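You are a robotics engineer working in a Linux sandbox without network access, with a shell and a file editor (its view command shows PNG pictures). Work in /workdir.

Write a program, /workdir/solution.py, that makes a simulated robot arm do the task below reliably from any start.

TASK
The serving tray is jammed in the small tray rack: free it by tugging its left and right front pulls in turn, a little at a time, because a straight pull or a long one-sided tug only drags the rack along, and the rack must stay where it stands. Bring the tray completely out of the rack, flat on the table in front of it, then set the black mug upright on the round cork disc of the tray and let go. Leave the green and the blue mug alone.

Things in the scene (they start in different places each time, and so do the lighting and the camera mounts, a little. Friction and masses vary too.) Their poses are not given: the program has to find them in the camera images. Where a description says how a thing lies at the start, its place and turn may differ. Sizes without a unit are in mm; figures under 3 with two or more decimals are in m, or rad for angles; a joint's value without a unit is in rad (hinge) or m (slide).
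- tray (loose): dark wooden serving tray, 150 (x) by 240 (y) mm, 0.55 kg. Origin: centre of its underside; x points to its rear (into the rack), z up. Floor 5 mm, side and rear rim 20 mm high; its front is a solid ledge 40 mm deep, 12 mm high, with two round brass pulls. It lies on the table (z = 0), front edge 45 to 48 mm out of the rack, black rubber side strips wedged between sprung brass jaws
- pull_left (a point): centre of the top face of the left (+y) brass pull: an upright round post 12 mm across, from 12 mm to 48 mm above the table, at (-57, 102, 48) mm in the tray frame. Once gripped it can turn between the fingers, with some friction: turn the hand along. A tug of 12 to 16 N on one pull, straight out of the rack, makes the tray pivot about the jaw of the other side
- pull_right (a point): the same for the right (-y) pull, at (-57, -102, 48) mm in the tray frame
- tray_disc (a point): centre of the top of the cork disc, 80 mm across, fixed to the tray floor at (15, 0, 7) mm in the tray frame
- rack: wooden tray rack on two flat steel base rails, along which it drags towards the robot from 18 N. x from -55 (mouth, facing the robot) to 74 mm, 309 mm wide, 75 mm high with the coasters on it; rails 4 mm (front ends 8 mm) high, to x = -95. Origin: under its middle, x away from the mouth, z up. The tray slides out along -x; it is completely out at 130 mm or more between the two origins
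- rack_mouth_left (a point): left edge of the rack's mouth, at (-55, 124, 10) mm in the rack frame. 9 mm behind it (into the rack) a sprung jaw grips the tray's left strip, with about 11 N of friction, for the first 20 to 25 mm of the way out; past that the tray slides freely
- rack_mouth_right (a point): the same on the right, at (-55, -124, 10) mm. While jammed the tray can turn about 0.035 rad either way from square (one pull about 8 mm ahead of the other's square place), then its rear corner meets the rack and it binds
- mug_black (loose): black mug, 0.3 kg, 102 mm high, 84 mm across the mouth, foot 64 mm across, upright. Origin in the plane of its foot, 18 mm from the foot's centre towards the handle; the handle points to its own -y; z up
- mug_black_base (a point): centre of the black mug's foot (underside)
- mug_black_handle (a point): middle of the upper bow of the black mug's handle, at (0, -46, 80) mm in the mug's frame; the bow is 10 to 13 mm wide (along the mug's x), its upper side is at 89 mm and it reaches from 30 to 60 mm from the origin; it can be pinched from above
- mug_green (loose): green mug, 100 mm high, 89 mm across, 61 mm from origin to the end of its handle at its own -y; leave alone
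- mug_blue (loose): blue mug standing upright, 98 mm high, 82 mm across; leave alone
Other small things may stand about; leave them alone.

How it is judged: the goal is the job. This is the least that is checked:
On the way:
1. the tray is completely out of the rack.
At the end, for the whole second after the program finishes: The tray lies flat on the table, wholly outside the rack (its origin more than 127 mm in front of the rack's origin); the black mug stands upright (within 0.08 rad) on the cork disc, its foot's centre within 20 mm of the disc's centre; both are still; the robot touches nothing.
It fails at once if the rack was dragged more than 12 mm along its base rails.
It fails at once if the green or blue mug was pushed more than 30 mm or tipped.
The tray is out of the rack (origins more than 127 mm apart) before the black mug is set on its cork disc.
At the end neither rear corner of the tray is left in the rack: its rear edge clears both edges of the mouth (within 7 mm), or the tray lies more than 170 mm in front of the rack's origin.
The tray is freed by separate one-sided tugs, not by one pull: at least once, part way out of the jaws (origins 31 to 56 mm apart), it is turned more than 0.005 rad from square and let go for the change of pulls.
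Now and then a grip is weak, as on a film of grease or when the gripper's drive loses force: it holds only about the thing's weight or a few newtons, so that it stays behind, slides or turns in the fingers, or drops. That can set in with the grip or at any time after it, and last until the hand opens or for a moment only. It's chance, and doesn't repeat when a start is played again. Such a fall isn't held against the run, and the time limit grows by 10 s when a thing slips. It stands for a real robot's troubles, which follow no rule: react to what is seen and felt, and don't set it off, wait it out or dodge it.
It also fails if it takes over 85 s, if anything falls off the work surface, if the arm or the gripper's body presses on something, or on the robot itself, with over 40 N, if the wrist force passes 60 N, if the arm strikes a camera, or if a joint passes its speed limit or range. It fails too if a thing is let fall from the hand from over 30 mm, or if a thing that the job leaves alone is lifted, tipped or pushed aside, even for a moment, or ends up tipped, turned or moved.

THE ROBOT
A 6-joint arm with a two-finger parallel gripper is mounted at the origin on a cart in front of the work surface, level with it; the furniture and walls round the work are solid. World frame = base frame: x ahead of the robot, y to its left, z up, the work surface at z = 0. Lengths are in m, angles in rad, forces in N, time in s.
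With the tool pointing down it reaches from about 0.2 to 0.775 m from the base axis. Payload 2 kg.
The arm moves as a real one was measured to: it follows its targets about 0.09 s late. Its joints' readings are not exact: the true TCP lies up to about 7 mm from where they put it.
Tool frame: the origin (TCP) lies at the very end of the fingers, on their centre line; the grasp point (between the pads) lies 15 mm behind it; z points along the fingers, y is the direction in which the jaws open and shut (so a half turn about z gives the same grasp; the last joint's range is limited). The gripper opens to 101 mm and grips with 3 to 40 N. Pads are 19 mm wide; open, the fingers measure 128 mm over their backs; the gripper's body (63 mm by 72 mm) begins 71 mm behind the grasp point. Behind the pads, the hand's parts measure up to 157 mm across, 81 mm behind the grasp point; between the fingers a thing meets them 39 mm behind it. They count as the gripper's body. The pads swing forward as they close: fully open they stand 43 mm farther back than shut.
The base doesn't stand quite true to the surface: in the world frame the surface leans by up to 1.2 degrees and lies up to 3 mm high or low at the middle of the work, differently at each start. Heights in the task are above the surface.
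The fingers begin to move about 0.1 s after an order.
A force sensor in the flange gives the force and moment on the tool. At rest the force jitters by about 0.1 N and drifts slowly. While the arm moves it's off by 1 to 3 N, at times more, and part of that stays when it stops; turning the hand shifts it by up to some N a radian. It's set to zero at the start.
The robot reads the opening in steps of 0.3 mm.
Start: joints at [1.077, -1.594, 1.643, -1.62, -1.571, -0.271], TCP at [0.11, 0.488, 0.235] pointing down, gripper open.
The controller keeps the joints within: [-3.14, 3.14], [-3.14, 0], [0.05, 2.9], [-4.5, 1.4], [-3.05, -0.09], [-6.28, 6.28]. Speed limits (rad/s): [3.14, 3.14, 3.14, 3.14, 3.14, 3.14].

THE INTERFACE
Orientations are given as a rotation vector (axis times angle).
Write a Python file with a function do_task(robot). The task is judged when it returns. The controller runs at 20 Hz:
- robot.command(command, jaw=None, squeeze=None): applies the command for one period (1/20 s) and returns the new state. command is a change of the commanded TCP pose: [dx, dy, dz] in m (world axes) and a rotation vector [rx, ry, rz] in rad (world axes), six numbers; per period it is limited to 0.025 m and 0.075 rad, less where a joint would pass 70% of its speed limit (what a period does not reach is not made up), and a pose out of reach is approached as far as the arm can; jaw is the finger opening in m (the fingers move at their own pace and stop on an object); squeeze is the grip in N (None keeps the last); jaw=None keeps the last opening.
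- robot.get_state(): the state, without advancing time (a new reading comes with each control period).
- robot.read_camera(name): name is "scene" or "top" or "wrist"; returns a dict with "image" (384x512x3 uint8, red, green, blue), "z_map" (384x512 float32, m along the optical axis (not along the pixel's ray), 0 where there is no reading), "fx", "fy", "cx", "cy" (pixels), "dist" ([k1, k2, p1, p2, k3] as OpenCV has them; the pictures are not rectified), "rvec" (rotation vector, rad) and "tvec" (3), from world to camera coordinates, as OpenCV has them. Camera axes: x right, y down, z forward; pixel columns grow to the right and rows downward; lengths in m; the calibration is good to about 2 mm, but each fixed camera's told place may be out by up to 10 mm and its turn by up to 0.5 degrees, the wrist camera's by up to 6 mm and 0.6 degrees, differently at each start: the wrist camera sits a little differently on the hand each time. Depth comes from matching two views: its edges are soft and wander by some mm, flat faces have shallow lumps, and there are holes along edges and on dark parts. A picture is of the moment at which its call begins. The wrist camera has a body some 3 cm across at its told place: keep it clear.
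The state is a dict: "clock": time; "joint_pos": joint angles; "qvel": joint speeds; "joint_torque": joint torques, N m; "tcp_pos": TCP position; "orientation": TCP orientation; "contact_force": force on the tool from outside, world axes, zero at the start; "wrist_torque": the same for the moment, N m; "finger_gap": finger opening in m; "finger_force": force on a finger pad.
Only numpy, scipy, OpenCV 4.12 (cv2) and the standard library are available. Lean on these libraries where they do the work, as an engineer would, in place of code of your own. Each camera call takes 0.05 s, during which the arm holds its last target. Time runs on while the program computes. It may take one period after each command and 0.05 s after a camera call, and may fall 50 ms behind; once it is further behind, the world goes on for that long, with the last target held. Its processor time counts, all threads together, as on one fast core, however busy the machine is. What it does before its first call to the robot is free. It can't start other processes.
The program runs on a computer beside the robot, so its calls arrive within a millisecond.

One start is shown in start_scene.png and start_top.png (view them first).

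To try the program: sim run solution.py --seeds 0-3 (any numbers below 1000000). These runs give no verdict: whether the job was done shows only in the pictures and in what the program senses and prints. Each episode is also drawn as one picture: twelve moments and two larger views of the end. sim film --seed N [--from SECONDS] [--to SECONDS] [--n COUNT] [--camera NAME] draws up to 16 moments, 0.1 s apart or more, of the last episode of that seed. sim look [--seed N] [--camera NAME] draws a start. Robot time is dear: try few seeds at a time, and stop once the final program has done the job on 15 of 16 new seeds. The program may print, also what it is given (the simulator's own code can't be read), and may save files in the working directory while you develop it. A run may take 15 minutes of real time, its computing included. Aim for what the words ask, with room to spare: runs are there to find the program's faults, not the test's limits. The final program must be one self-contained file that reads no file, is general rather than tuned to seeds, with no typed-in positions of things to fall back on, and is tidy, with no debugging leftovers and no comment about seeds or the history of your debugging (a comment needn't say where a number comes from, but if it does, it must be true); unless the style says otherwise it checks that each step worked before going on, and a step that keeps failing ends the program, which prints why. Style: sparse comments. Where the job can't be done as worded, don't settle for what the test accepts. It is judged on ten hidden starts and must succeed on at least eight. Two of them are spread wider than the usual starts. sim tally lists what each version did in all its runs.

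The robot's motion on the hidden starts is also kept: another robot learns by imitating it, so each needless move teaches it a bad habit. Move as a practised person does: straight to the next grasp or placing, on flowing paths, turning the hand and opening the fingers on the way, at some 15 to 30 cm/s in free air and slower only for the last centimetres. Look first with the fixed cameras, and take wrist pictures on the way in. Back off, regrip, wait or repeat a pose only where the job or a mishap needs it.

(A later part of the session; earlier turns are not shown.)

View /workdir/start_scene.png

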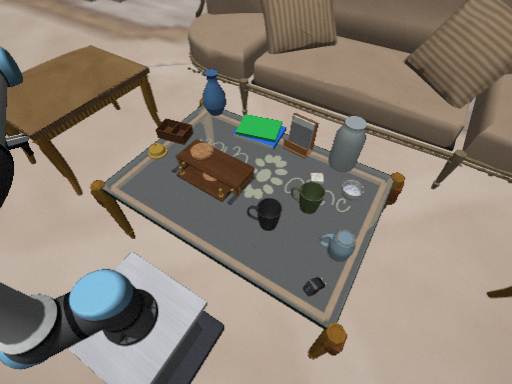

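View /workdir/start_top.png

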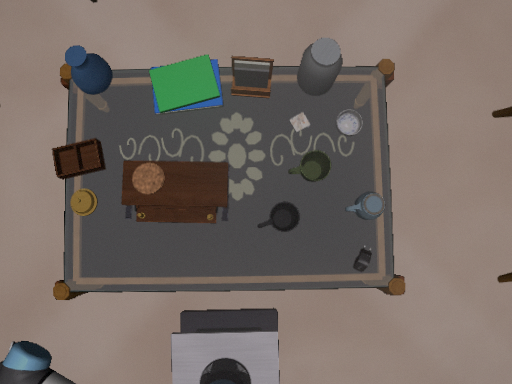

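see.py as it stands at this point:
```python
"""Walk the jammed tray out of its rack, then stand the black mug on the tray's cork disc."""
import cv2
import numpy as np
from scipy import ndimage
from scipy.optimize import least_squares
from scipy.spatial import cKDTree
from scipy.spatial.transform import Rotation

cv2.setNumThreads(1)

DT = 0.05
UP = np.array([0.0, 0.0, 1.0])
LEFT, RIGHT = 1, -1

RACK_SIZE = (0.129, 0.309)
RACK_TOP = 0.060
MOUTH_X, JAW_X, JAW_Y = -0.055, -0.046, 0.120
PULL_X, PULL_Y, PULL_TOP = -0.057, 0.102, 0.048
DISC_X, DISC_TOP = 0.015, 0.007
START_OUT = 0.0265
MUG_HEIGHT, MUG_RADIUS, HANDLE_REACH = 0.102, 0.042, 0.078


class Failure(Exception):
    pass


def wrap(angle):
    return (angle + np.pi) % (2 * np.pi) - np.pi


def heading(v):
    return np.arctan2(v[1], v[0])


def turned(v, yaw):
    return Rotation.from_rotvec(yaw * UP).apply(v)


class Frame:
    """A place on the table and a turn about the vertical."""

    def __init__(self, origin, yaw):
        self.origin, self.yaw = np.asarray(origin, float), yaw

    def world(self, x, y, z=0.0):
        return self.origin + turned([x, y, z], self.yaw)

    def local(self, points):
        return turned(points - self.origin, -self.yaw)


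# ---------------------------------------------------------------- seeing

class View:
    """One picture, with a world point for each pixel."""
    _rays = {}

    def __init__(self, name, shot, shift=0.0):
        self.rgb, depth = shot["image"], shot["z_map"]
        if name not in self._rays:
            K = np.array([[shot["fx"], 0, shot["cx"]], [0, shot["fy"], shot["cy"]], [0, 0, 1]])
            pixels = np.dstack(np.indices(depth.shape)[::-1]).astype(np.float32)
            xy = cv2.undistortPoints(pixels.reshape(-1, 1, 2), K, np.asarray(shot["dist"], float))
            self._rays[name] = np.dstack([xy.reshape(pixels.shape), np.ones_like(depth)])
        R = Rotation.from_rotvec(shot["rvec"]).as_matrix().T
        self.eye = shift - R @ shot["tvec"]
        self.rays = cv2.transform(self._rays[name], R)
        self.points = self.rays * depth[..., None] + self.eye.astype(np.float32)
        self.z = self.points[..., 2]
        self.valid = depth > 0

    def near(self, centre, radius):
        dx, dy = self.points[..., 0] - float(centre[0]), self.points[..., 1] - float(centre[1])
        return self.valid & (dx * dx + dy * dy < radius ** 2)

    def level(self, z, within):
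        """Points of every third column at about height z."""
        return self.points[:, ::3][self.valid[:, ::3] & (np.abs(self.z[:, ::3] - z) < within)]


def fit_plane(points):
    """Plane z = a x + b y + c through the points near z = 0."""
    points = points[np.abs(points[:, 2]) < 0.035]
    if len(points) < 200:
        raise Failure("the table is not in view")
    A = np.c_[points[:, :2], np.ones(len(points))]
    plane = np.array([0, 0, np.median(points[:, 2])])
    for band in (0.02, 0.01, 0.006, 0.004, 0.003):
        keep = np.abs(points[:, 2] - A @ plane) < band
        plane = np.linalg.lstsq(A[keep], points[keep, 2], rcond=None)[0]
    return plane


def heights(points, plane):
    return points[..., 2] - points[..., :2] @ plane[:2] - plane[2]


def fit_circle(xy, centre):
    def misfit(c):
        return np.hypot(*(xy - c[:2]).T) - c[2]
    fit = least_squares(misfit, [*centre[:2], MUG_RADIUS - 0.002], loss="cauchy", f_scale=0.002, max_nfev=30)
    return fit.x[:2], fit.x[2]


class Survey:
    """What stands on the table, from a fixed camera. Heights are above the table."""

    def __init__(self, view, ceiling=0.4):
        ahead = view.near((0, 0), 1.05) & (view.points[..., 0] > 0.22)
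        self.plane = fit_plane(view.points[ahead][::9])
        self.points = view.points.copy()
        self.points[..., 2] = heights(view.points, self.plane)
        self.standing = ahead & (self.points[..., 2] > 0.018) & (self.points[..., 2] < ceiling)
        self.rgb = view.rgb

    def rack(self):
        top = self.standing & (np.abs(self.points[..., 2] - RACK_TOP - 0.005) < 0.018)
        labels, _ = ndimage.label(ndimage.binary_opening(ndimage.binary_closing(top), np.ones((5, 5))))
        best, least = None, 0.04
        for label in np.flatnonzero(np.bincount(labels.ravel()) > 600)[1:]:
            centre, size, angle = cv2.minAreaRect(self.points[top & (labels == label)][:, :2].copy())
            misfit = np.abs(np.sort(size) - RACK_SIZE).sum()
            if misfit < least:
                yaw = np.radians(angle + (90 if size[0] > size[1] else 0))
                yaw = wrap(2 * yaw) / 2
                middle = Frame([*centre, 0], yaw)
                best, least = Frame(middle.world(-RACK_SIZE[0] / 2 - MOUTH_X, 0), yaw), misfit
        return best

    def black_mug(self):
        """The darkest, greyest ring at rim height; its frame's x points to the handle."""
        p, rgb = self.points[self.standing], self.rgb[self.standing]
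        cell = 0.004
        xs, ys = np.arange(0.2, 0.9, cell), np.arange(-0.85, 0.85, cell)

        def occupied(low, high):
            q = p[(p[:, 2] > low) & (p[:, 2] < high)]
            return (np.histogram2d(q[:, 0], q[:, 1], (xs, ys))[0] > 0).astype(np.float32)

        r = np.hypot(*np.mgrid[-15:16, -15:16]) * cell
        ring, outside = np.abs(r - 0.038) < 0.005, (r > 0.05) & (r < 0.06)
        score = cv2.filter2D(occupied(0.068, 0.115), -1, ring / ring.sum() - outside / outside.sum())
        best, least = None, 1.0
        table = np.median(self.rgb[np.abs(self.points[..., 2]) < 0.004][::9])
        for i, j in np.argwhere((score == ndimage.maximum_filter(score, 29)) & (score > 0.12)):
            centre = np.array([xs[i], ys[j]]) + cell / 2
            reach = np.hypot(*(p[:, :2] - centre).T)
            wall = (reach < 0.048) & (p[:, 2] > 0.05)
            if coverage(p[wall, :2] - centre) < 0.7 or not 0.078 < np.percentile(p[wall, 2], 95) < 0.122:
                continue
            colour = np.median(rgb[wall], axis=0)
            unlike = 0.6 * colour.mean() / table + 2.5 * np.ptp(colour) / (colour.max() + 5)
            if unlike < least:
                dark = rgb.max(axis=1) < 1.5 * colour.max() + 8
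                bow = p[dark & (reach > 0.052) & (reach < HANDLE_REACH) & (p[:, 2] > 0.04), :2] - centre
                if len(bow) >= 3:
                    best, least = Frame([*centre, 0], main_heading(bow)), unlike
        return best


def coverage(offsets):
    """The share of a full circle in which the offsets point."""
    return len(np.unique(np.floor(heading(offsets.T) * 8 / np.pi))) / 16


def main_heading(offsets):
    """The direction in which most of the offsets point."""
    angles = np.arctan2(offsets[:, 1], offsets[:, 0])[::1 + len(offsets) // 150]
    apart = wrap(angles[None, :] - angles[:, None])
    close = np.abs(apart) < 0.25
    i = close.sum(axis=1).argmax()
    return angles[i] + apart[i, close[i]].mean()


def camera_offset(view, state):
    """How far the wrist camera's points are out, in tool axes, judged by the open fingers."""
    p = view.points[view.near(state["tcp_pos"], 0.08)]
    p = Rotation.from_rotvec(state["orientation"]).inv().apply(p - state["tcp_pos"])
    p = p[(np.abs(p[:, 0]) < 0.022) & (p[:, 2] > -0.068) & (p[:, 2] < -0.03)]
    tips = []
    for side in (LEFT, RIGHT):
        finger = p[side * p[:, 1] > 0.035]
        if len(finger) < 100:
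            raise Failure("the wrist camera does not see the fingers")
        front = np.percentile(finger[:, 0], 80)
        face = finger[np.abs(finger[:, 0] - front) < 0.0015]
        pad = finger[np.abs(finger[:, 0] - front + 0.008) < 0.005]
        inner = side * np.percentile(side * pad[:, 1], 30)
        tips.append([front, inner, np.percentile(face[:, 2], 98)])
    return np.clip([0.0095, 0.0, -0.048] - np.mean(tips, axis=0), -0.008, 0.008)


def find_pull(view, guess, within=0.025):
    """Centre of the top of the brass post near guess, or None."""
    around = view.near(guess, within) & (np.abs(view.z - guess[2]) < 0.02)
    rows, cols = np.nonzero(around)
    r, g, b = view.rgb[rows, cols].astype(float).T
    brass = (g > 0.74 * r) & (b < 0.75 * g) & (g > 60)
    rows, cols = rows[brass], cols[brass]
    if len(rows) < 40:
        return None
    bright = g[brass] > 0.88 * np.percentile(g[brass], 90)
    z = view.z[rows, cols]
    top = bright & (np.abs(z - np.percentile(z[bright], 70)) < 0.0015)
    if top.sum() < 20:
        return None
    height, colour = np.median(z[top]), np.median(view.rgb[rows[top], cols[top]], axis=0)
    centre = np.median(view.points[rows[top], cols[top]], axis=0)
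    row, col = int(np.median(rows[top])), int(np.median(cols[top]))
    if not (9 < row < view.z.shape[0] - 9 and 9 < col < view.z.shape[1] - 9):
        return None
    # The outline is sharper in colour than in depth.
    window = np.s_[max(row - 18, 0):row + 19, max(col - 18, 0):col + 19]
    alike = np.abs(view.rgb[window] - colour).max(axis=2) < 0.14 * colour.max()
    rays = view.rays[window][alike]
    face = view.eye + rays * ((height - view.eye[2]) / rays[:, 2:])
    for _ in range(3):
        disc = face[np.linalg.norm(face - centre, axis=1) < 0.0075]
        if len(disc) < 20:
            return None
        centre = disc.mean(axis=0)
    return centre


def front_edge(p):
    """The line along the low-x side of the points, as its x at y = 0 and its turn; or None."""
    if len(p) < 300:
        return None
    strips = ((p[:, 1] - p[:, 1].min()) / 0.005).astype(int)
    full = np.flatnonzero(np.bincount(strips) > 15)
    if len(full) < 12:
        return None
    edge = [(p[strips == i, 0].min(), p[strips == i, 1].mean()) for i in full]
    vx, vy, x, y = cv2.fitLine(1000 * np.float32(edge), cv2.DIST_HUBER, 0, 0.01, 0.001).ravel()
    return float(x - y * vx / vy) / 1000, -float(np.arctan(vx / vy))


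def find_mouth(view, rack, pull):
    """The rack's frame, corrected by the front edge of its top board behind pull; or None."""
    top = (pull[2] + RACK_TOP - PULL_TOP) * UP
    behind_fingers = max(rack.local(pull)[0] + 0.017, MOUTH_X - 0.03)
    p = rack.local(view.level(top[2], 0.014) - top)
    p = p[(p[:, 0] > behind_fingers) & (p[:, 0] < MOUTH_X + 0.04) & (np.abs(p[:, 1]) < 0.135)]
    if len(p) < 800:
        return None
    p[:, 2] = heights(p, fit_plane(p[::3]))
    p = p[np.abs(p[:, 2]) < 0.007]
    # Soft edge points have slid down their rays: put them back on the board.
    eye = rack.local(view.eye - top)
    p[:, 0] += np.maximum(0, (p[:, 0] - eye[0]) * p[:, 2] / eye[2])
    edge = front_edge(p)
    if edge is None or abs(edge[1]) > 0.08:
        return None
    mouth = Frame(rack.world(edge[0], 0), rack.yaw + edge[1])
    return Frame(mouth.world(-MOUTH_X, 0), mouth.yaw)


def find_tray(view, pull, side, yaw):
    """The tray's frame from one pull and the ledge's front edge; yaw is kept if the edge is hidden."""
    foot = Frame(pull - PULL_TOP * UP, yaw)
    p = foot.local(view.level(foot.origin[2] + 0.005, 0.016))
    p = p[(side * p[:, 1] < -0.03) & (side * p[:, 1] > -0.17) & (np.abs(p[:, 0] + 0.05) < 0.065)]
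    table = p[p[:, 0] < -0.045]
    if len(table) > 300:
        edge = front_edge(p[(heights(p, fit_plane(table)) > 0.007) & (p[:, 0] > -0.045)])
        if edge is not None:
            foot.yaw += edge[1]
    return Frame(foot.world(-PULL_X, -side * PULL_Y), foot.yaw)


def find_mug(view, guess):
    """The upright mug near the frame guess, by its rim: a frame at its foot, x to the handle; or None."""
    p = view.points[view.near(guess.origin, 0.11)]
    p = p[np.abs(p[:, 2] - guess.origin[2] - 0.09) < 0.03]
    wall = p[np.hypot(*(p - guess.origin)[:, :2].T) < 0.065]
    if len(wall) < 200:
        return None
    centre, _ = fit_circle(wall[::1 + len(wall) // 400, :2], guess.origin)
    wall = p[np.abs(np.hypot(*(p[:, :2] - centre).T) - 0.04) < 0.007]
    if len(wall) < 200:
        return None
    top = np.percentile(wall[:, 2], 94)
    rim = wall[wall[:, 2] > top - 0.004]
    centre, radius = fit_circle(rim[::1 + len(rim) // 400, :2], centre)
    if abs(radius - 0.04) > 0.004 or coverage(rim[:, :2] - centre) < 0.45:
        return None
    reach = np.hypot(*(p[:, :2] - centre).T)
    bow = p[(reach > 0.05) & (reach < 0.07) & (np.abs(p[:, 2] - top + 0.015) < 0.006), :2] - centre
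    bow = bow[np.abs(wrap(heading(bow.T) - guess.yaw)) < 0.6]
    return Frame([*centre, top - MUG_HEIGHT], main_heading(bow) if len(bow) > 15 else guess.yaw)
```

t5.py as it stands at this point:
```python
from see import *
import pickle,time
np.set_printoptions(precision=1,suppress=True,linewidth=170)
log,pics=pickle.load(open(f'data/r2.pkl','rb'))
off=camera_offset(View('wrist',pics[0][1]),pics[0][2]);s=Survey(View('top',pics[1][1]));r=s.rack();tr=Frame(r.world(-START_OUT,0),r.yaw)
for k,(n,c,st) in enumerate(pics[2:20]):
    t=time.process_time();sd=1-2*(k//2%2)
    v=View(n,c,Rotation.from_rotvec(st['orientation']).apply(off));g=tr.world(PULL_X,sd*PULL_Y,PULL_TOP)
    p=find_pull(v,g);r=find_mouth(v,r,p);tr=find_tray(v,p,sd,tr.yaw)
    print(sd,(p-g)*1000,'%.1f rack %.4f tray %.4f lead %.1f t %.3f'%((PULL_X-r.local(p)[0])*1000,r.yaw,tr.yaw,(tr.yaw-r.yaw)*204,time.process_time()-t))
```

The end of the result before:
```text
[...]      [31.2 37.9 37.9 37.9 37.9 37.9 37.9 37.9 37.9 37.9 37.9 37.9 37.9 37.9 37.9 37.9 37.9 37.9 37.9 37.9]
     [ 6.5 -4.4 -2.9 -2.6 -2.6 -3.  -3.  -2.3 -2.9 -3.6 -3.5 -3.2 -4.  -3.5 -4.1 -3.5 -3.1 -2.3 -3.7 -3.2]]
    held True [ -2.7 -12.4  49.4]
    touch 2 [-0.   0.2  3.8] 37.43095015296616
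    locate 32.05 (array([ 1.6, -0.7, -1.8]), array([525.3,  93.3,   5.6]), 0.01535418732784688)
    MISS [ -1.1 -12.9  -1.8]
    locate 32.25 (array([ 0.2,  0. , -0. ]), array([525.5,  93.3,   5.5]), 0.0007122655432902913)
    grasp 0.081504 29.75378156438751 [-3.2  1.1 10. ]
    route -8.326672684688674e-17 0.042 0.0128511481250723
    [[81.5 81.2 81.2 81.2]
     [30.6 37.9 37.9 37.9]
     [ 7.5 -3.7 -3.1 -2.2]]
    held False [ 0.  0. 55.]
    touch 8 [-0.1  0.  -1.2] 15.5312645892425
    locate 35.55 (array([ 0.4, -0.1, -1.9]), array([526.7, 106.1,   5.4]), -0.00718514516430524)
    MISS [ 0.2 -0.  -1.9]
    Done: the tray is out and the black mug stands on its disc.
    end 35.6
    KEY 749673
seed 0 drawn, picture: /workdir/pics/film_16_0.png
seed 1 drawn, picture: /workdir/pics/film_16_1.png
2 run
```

```bash
cd /workdir; sim film --seed 1 --from 26.8 --to 32 --n 12 --camera scene; cat > t6.py <<'E'
from see import *
import pickle,sys
np.set_printoptions(precision=1,suppress=True,linewidth=170)
rows=[]
for i in (0,1):
    log,pics=pickle.load(open(f'data/r{i}.pkl','rb'))
    off=camera_offset(View('wrist',pics[0][1]),pics[0][2])
    for n,c,s in pics:
        if n=='wrist' and .07<s['finger_gap']<.09:
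            R=Rotation.from_rotvec(s['orientation']);v=View(n,c,R.apply(off))
            m=v.near(s['tcp_pos'],.09);p=R.inv().apply(v.points[m]-s['tcp_pos'])*1000
            im=np.full((600,1200,3),255,np.uint8);r=np.clip((p[:,2]+100)*3,0,599).astype(int)
            im[r,np.clip(p[:,0]*3+300,0,599).astype(int)]=0;im[r,np.clip(p[:,1]*3+900,0,1199).astype(int)]=0
            im[:,300]=im[:,900]=im[300]=(0,0,255)
            rows.append(np.hstack([cv2.resize(c['image'][...,::-1],(800,600)),im]))
    if i==0:
        for l in log:
            if 3.8<l['clock']<4.9 or 28.8<l['clock']<29.7: print(l['clock'],l['tcp_pos']*1000,l['contact_force'],l['wrist_torque']*100,round(l['finger_gap']*1000,1),round(l['finger_force'],1))
cv2.imwrite('a.png',np.vstack(rows))
E
python3 t6.py
```

View /workdir/a.png

```text
picture: /workdir/pics/part_0_1.png
3.85 [586.9  86.8  23. ] [  8.2 -11.5   0. ] [-38.8 -30.2 -11.8] 22.6 0.0
3.9 [586.9  86.6  23.1] [  8.3 -11.5  -0.3] [-38.6 -30.  -11.8] 16.4 0.0
3.95 [586.9  86.4  23.2] [  3.4 -12.5   9.6] [-53.8 121.  -12.1] 10.8 21.3
4.0 [587.   86.4  23.4] [  4.9 -12.    5.1] [-56.2  60.2  -9.5] 9.9 33.9
4.05 [587.   86.4  23.4] [  5.2 -12.1   4.9] [-55.   55.8  -9. ] 9.9 34.0
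4.1 [587.   86.4  23.4] [  5.6 -12.1   4.6] [-54.1  44.1 -10.8] 9.9 34.0
4.15 [586.9  86.4  23.4] [  7.7 -11.6   2.4] [-47.3 -27.6 -13.2] 9.9 34.1
4.2 [586.8  86.4  23.5] [ 11.2 -11.5  -0.3] [ -38.  -127.4  -13.3] 9.9 34.4
4.25 [586.6  86.4  23.5] [ 16.8 -11.7  -4.1] [ -36.9 -287.3  -13.8] 9.6 34.7
4.3 [586.3  86.4  23.5] [ 19.1 -11.3  -4.4] [ -25.6 -355.   -11.9] 9.6 34.7
4.35 [585.7  86.4  23.6] [ 19.3 -11.4  -3.7] [ -14.5 -381.3  -12.2] 9.6 34.6
4.4 [584.9  86.4  23.8] [ 19.6 -10.4  -2.2] [  -1.4 -400.   -11.4] 9.6 34.6
4.45 [584.1  86.5  23.9] [ 20.8 -10.1  -1.6] [   8.3 -410.   -12. ] 9.6 34.5
4.5 [583.2  86.5  23.9] [ 20.9 -10.1  -0.3] [  16.1 -412.9  -11.6] 9.6 34.5
4.55 [582.3  86.6  23.9] [20.6 -9.3 -0.1] [  22.3 -407.   -10.9] 9.6 34.5
4.6 [581.6  86.6  23.9] [20.3 -9.4 -0.1] [  22.3 -401.1  -10.1] 9.6 34.5
4.65 [581.   86.7  23.9] [19.2 -9.8  0.1] [  16.8 -373.7  -11.2] 9.6 34.5
4.7 [580.7  86.8  23.9] [18.4 -9.6  0.9] [  13.7 -357.3  -10.2] 9.6 34.6
4.75 [580.6  86.8  23.9] [ 18.8 -10.2   0.8] [   9.5 -361.8  -10.3] 9.6 34.6
4.8 [580.5  86.8  23.9] [ 19.  -10.1   0.4] [   2.4 -362.4   -9.4] 9.6 34.6
4.85 [580.5  86.8  23.9] [ 18.8 -10.5   0.4] [   2.  -361.5   -9.7] 9.6 34.6
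28.85 [524.5  -9.4 146.8] [ 4.1 -1.7 -1.5] [  3.6 -14.3  -1.6] 81.2 37.8
28.9 [524.   -9.6 137.2] [ 4.1 -1.7 -1.3] [  1.9 -15.5  -2.5] 81.2 37.8
28.95 [523.4 -10.1 125.6] [ 4.  -0.9 -2.6] [ -1.8 -14.1  -2.1] 81.2 37.8
29.0 [522.6 -10.7 112.8] [ 5.  -1.9 -1.6] [ -2.9 -14.3  -1.9] 81.2 37.8
29.05 [521.9 -11.3  99.8] [ 4.3 -1.2 -3.3] [ -3.5 -14.1  -3. ] 81.2 37.8
29.1 [521.1 -11.9  87.8] [ 4.6 -1.7 -3.9] [ -6.2 -14.2  -1.2] 81.2 37.8
29.15 [520.4 -12.4  77.7] [ 4.5 -2.5 -5.1] [ -6.1 -12.5  -1.5] 81.2 37.8
29.2 [519.9 -12.7  70.2] [ 3.8 -2.4 -4.9] [ -5.5 -11.   -2.2] 81.2 37.8
29.25 [519.6 -12.9  65.7] [ 3.8 -2.  -4.8] [ -5.9 -13.3  -3.1] 81.2 37.8
29.3 [519.8 -13.   63.7] [ 1.   1.1 18.5] [136.4 141.6  -2. ] 81.2 39.2
29.35 [520.4 -12.9  63.7] [-4.5  2.3 27.7] [169.  315.5   2.2] 81.2 39.6
29.4 [520.5 -13.   63.7] [-4.6  1.9 26.3] [170.  317.6   4.5] 81.2 39.6
29.45 [520.3 -13.1  62.9] [ 3.8 -1.7 -0.4] [ -5.7 -13.1  -2.8] 86.3 0.0
29.5 [520.2 -13.2  62.5] [ 4.  -1.5 -0.2] [ -5.6 -14.3  -2.4] 91.4 0.0
29.55 [520.2 -13.2  62.4] [ 3.7 -1.6 -0.4] [ -4.  -13.8  -1.4] 95.7 0.0
29.6 [520.1 -13.2  62.5] [ 3.7 -1.7 -0.8] [ -4.6 -13.6  -2.1] 99.0 0.0
29.65 [520.  -13.1  63.1] [ 4.3 -1.7 -1.8] [ -5.5 -16.9  -2.1] 100.7 0.0
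```

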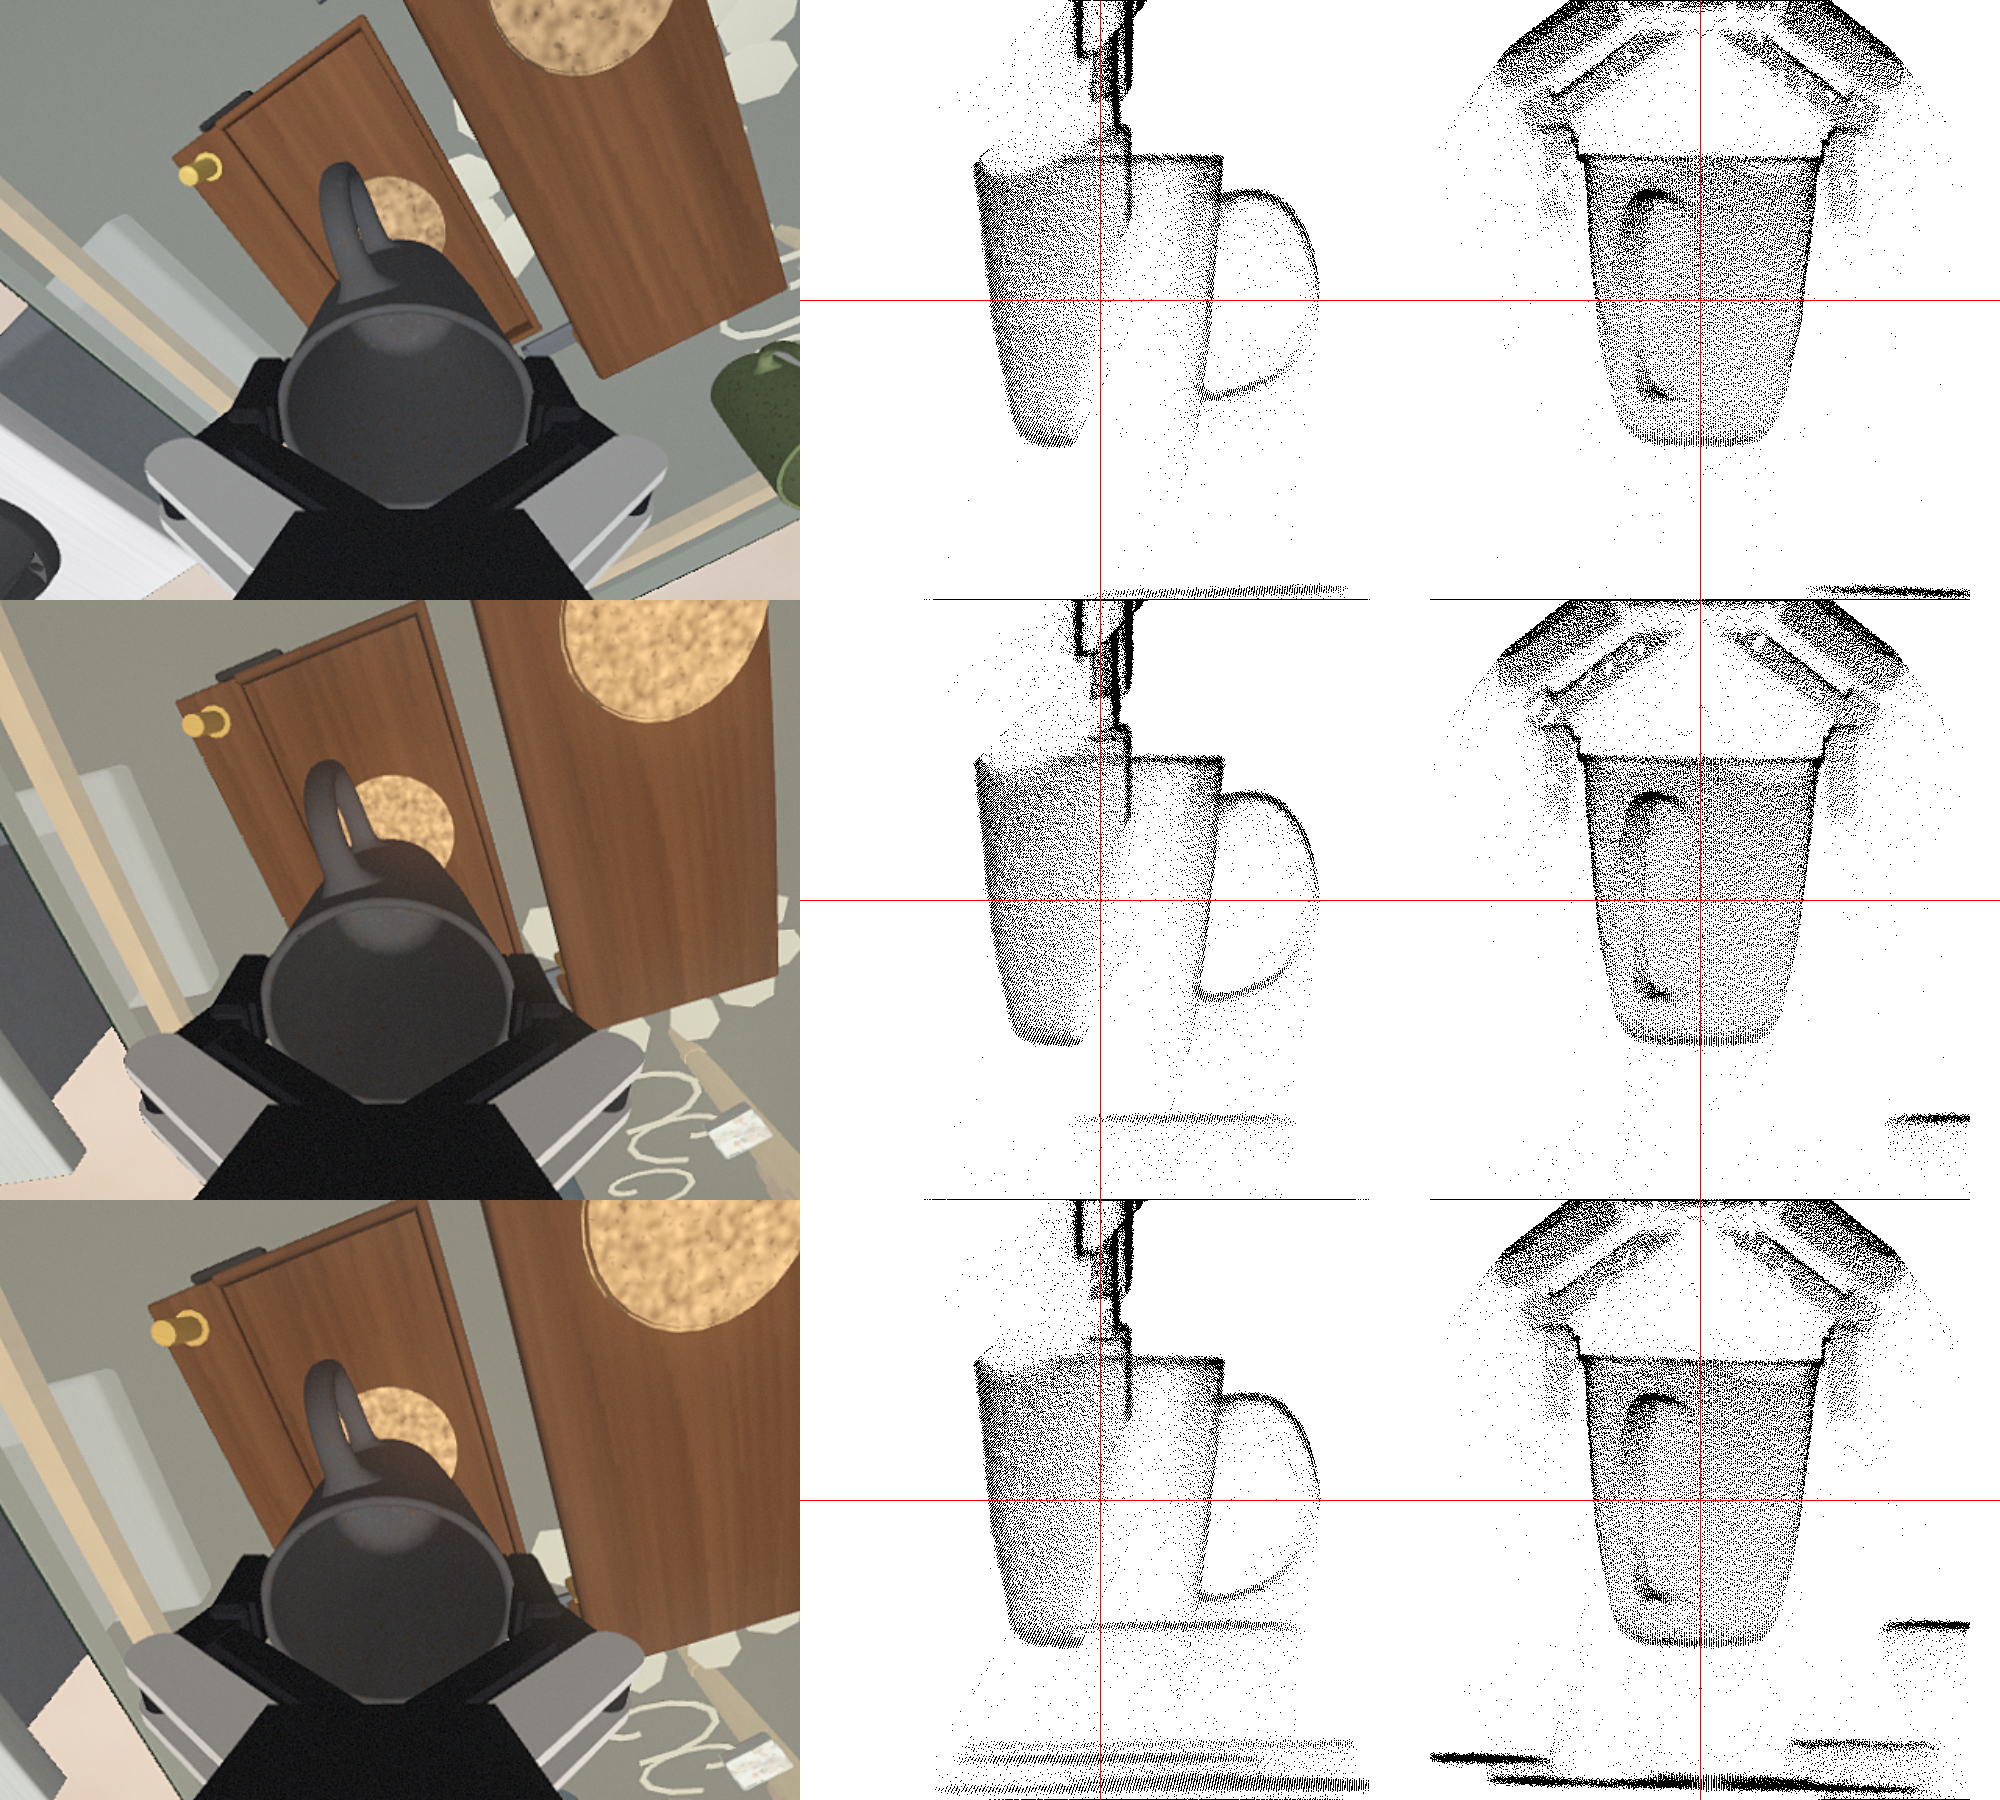

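```bash
cd /workdir; python3 - <<'E'
s=open('see.py').read()
a=s.index("    edge = [(p[strips"); b=s.index("def find_mouth")
s=s[:a]+'''    x, y = np.array([(p[strips == i, 0].min(), p[strips == i, 1].mean()) for i in full]).T
    i, j = np.triu_indices(len(x), 6)
    slopes = ((x[j] - x[i]) / (y[j] - y[i]))[:, None]
    agree = np.abs(x - x[i, None] - slopes * (y - y[i, None])) < 0.0012
    keep = agree[agree.sum(axis=1).argmax()]
    if keep.sum() < 10:
        return None
    slope, at_zero = np.polyfit(y[keep], x[keep], 1)
    return at_zero, -np.arctan(slope)


'''+s[b:]
open('see.py','w').write(s)
E
cat > t5.py <<'E'
from see import *
import pickle,time,see
np.set_printoptions(precision=1,suppress=True,linewidth=170)
ims=[];fe=see.front_edge
def spy(p):
    global last; last=p; return fe(p)
see.front_edge=spy
for i in (0,1):
  log,pics=pickle.load(open(f'data/r{i}.pkl','rb'))
  off=camera_offset(View('wrist',pics[0][1]),pics[0][2]);s=Survey(View('top',pics[1][1]));r=s.rack();tr=Frame(r.world(-START_OUT,0),r.yaw)
  for k,(n,c,st) in enumerate(pics[3:]):
    if st['tcp_pos'][2]>.04: break
    t=time.process_time();sd=int(np.sign(r.local(st['tcp_pos'])[1]))
    v=View(n,c,Rotation.from_rotvec(st['orientation']).apply(off));g=st['tcp_pos']+.028*UP
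    p=find_pull(v,g);r=find_mouth(v,r,p) or r;tr=find_tray(v,p,sd,tr.yaw)
    im=np.zeros((200,400),np.uint8);im[np.clip((last[:,0]+.06)*2300,0,199).astype(int),np.clip(abs(last[:,1])*2300,0,399).astype(int)]=255;ims.append(im)
    print(sd,'%.1f rack %.4f tray %.4f lead %.1f t %.3f'%((PULL_X-r.local(p)[0])*1000,r.yaw,tr.yaw,(tr.yaw-r.yaw)*204,time.process_time()-t))
cv2.imwrite('a.png',np.vstack([np.hstack(ims[i:i+5]) for i in range(0,30,5)]))
E
python3 t5.py
```

View /workdir/a.png

```text
1 26.1 rack -0.1172 tray -0.1397 lead -4.6 t 0.022
1 26.1 rack -0.1165 tray -0.1025 lead 2.8 t 0.020
1 26.0 rack -0.1148 tray -0.1141 lead 0.1 t 0.019
1 32.0 rack -0.1148 tray -0.0812 lead 6.9 t 0.018
-1 25.2 rack -0.1150 tray -0.0604 lead 11.1 t 0.019
-1 37.7 rack -0.1145 tray -0.1328 lead -3.7 t 0.019
1 33.2 rack -0.1204 tray -0.1164 lead 0.8 t 0.018
1 36.0 rack -0.1185 tray -0.1205 lead -0.4 t 0.019
1 36.1 rack -0.1173 tray -0.1414 lead -4.9 t 0.018
1 43.8 rack -0.1182 tray -0.0978 lead 4.2 t 0.018
-1 39.3 rack -0.1095 tray -0.0874 lead 4.5 t 0.019
-1 50.5 rack -0.1135 tray -0.1078 lead 1.1 t 0.020
1 44.9 rack -0.1167 tray -0.1379 lead -4.3 t 0.019
1 149.9 rack -0.1167 tray -0.1251 lead -1.7 t 0.014
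1 26.8 rack 0.1455 tray 0.1289 lead -3.4 t 0.022
1 31.7 rack 0.1445 tray 0.1669 lead 4.6 t 0.021
-1 27.6 rack 0.1470 tray 0.1569 lead 2.0 t 0.019
-1 37.5 rack 0.1518 tray 0.1229 lead -5.9 t 0.020
1 32.5 rack 0.1443 tray 0.0994 lead -9.2 t 0.020
1 27.4 rack 0.1433 tray 0.0863 lead -11.6 t 0.020
1 27.5 rack 0.1434 tray 0.0962 lead -9.6 t 0.022
1 36.4 rack 0.1452 tray 0.1301 lead -3.1 t 0.021
1 36.3 rack 0.1443 tray 0.1276 lead -3.4 t 0.021
1 43.3 rack 0.1449 tray 0.1506 lead 1.2 t 0.020
-1 38.6 rack 0.1497 tray 0.1618 lead 2.5 t 0.019
-1 50.4 rack 0.1504 tray 0.1152 lead -7.2 t 0.019
1 44.4 rack 0.1461 tray 0.1163 lead -6.1 t 0.020
1 149.6 rack 0.1461 tray 0.1697 lead 4.8 t 0.014
-1 146.3 rack 0.1461 tray 0.1629 lead 3.4 t 0.014
-1 150.1 rack 0.1461 tray 0.1436 lead -0.5 t 0.014
```

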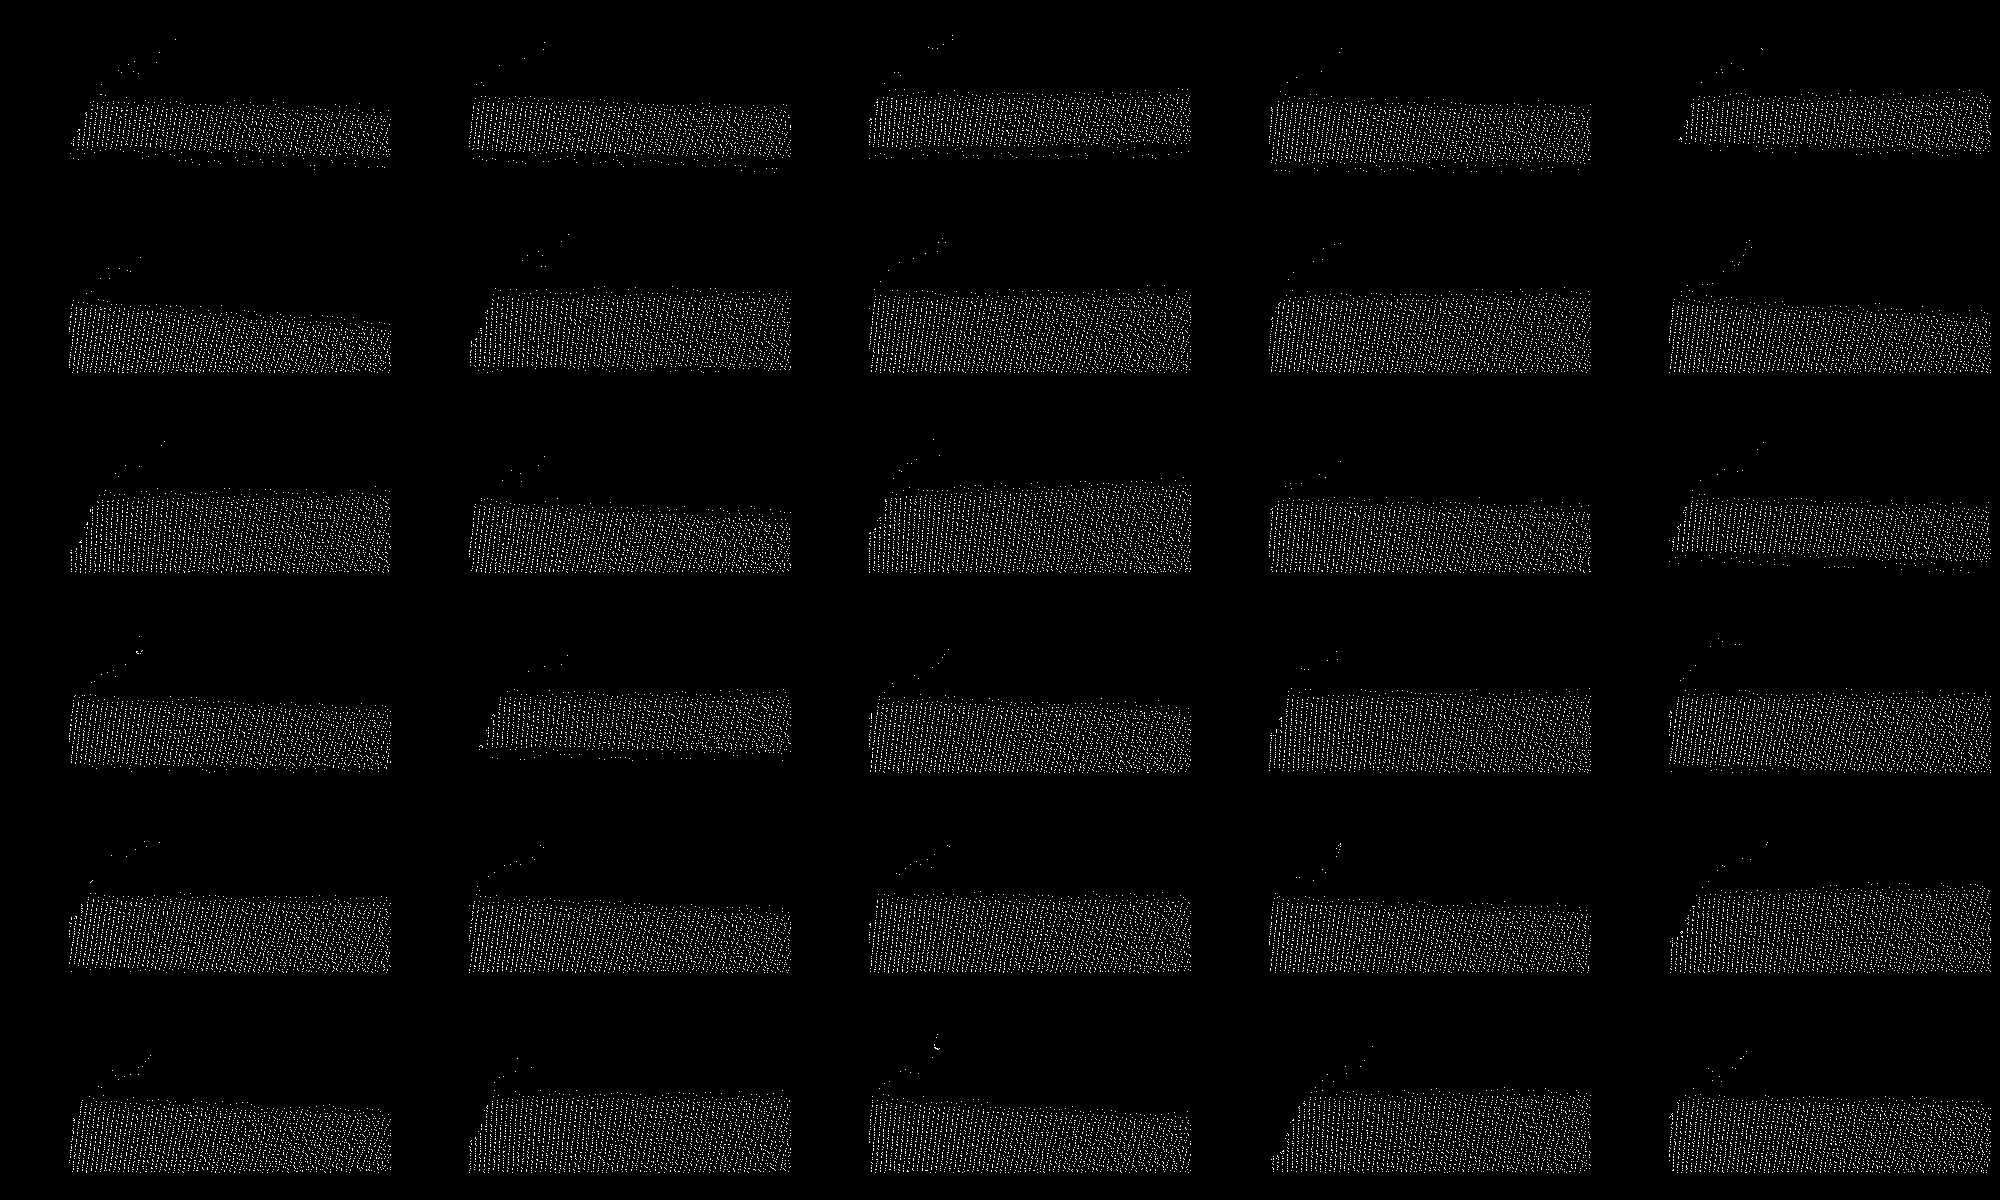

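```bash
cd /workdir; python3 - <<'E'
s=open('see.py').read()
a=s.index("def front_edge"); b=s.index("def find_mouth")
s=s[:a]+'''def fit_edge(x, y):
    """The line on which most points lie, as its x at y = 0 and its turn from the y axis; or None."""
    if len(x) < 14:
        return None
    i, j = np.triu_indices(len(x), 6)
    slopes = ((x[j] - x[i]) / (y[j] - y[i]))[:, None]
    agree = np.abs(x - x[i, None] - slopes * (y - y[i, None])) < 0.0012
    keep = agree[agree.sum(axis=1).argmax()]
    if keep.mean() < 0.5:
        return None
    slope, at_zero = np.polyfit(y[keep], x[keep], 1)
    return at_zero, -np.arctan(slope)


'''+s[b:]
s=s.replace('''    edge = front_edge(p)
    if edge is None or''','''    index = ((p[:, 1] + 0.135) / 0.005).astype(int)
    strips = [p[index == i] for i in np.flatnonzero(np.bincount(index) > 15)]
    edge = fit_edge(np.array([q[:, 0].min() for q in strips]), np.array([q[:, 1].mean() for q in strips]))
    if edge is None or''')
a=s.index("    foot = Frame(pull - PULL_TOP"); b=s.index("    return Frame(foot.world(-PULL_X")
s=s[:a]+'''    foot = Frame(pull - PULL_TOP * UP, yaw)
    xs, ys = np.arange(-0.05, 0.015, 0.0005), -side * np.arange(0.05, 0.155, 0.003)
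    grid = np.stack(np.meshgrid(xs, ys, LEDGE_TOP), axis=-1).reshape(-1, 3)
    rgb = view.colours(foot.origin + turned(grid, yaw)).reshape(len(ys), len(xs), 3)
    redness = (rgb[..., 0] - rgb[..., 1]) / (rgb[..., 0] + rgb[..., 1] + 30)
    step = ndimage.gaussian_filter1d(redness, 2, order=1)
    seen = step.max(axis=1) > 0.006
    edge = fit_edge(xs[step.argmax(axis=1)][seen], ys[seen])
    if edge is not None and abs(edge[0] - (FRONT_X - PULL_X)) < 0.004:
        foot.yaw += edge[1]
'''+s[b:]
s=s.replace("DISC_X, DISC_TOP","FRONT_X, LEDGE_TOP = -0.075, 0.012\nDISC_X, DISC_TOP",1)
a=s.index('        if name not in self._rays'); b=s.index("        self.rays = cv2")
s=s[:a]+'''        K = np.array([[shot["fx"], 0, shot["cx"]], [0, shot["fy"], shot["cy"]], [0, 0, 1]])
        self.lens, self.rvec = (K, np.asarray(shot["dist"], float)), np.asarray(shot["rvec"], float)
        if name not in self._rays:
            pixels = np.dstack(np.indices(depth.shape)[::-1]).astype(np.float32)
            xy = cv2.undistortPoints(pixels.reshape(-1, 1, 2), *self.lens)
            self._rays[name] = np.dstack([xy.reshape(pixels.shape), np.ones_like(depth)])
        R = Rotation.from_rotvec(self.rvec).as_matrix().T
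        self.eye = shift - R @ shot["tvec"]
'''+s[b:]
s=s.replace('''    def level(''','''    def colours(self, points):
        pixels = cv2.projectPoints(points - self.eye, self.rvec, np.zeros(3), *self.lens)[0]
        return cv2.remap(self.rgb, pixels.astype(np.float32), None, cv2.INTER_LINEAR).astype(float)

    def level(''')
s+='''
def find_sag(view, hand):
    """How far the held mug's rim, on the camera's side, has sunk from where it was gripped; or None."""
    p = hand.local(view.points[view.near(hand.origin, 0.05)])
    rim = p[(p[:, 0] > 0.025) & (np.abs(p[:, 1]) < 0.02) & (np.abs(p[:, 2] - 0.035) < 0.03)]
    return GRIP_DEPTH - np.percentile(rim[:, 2], 90) if len(rim) > 50 else None

'''
s=s.replace("0.102, 0.042, 0.078\n","0.102, 0.042, 0.078\nGRIP_DEPTH = 0.047      # TCP under the rim; spread fingers end well short of the TCP\n")
s=s.replace("        self.rgb = view.rgb\n","        self.bare = ahead & (np.abs(self.points[..., 2]) < 0.004)\n        self.rgb = view.rgb\n").replace("self.rgb[np.abs(self.points[..., 2]) < 0.004]","self.rgb[self.bare]")
open('see.py','w').write(s)
s=open('t5.py').read()
import re
s='\n'.join(l for l in s.split('\n') if not any(k in l for k in('ims','spy','global')))
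open('t5.py','w').write(s)
E
python3 t5.py
```

```text
1 26.1 rack -0.1166 tray -0.0921 lead 5.0 t 0.019
1 26.1 rack -0.1151 tray -0.0891 lead 5.3 t 0.018
1 26.0 rack -0.1144 tray -0.0902 lead 4.9 t 0.015
1 31.9 rack -0.1144 tray -0.0646 lead 10.2 t 0.016
-1 25.3 rack -0.1149 tray -0.0642 lead 10.3 t 0.018
-1 37.7 rack -0.1144 tray -0.1220 lead -1.6 t 0.013
1 33.2 rack -0.1205 tray -0.1220 lead -0.3 t 0.011
1 36.0 rack -0.1180 tray -0.1094 lead 1.8 t 0.014
1 36.1 rack -0.1170 tray -0.1094 lead 1.5 t 0.017
1 43.8 rack -0.1187 tray -0.0729 lead 9.3 t 0.017
-1 39.3 rack -0.1097 tray -0.0729 lead 7.5 t 0.016
-1 50.5 rack -0.1136 tray -0.1241 lead -2.1 t 0.017
1 44.9 rack -0.1168 tray -0.1280 lead -2.3 t 0.010
1 149.9 rack -0.1168 tray -0.0904 lead 5.4 t 0.007
1 26.8 rack 0.1461 tray 0.1498 lead 0.8 t 0.017
1 31.6 rack 0.1459 tray 0.1730 lead 5.5 t 0.017
-1 27.6 rack 0.1473 tray 0.1730 lead 5.2 t 0.016
-1 37.5 rack 0.1517 tray 0.1268 lead -5.1 t 0.016
1 32.5 rack 0.1440 tray 0.1270 lead -3.5 t 0.011
1 27.4 rack 0.1440 tray 0.1042 lead -8.1 t 0.011
1 27.4 rack 0.1436 tray 0.1059 lead -7.7 t 0.010
1 36.4 rack 0.1453 tray 0.1457 lead 0.1 t 0.011
1 36.3 rack 0.1450 tray 0.1457 lead 0.1 t 0.012
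1 43.2 rack 0.1442 tray 0.1777 lead 6.8 t 0.013
-1 38.6 rack 0.1496 tray 0.1789 lead 6.0 t 0.016
-1 50.4 rack 0.1504 tray 0.1264 lead -4.9 t 0.017
1 44.4 rack 0.1453 tray 0.1264 lead -3.9 t 0.016
1 149.7 rack 0.1453 tray 0.1786 lead 6.8 t 0.010
-1 146.1 rack 0.1453 tray 0.1790 lead 6.9 t 0.011
-1 150.0 rack 0.1453 tray 0.1504 lead 1.0 t 0.010
```

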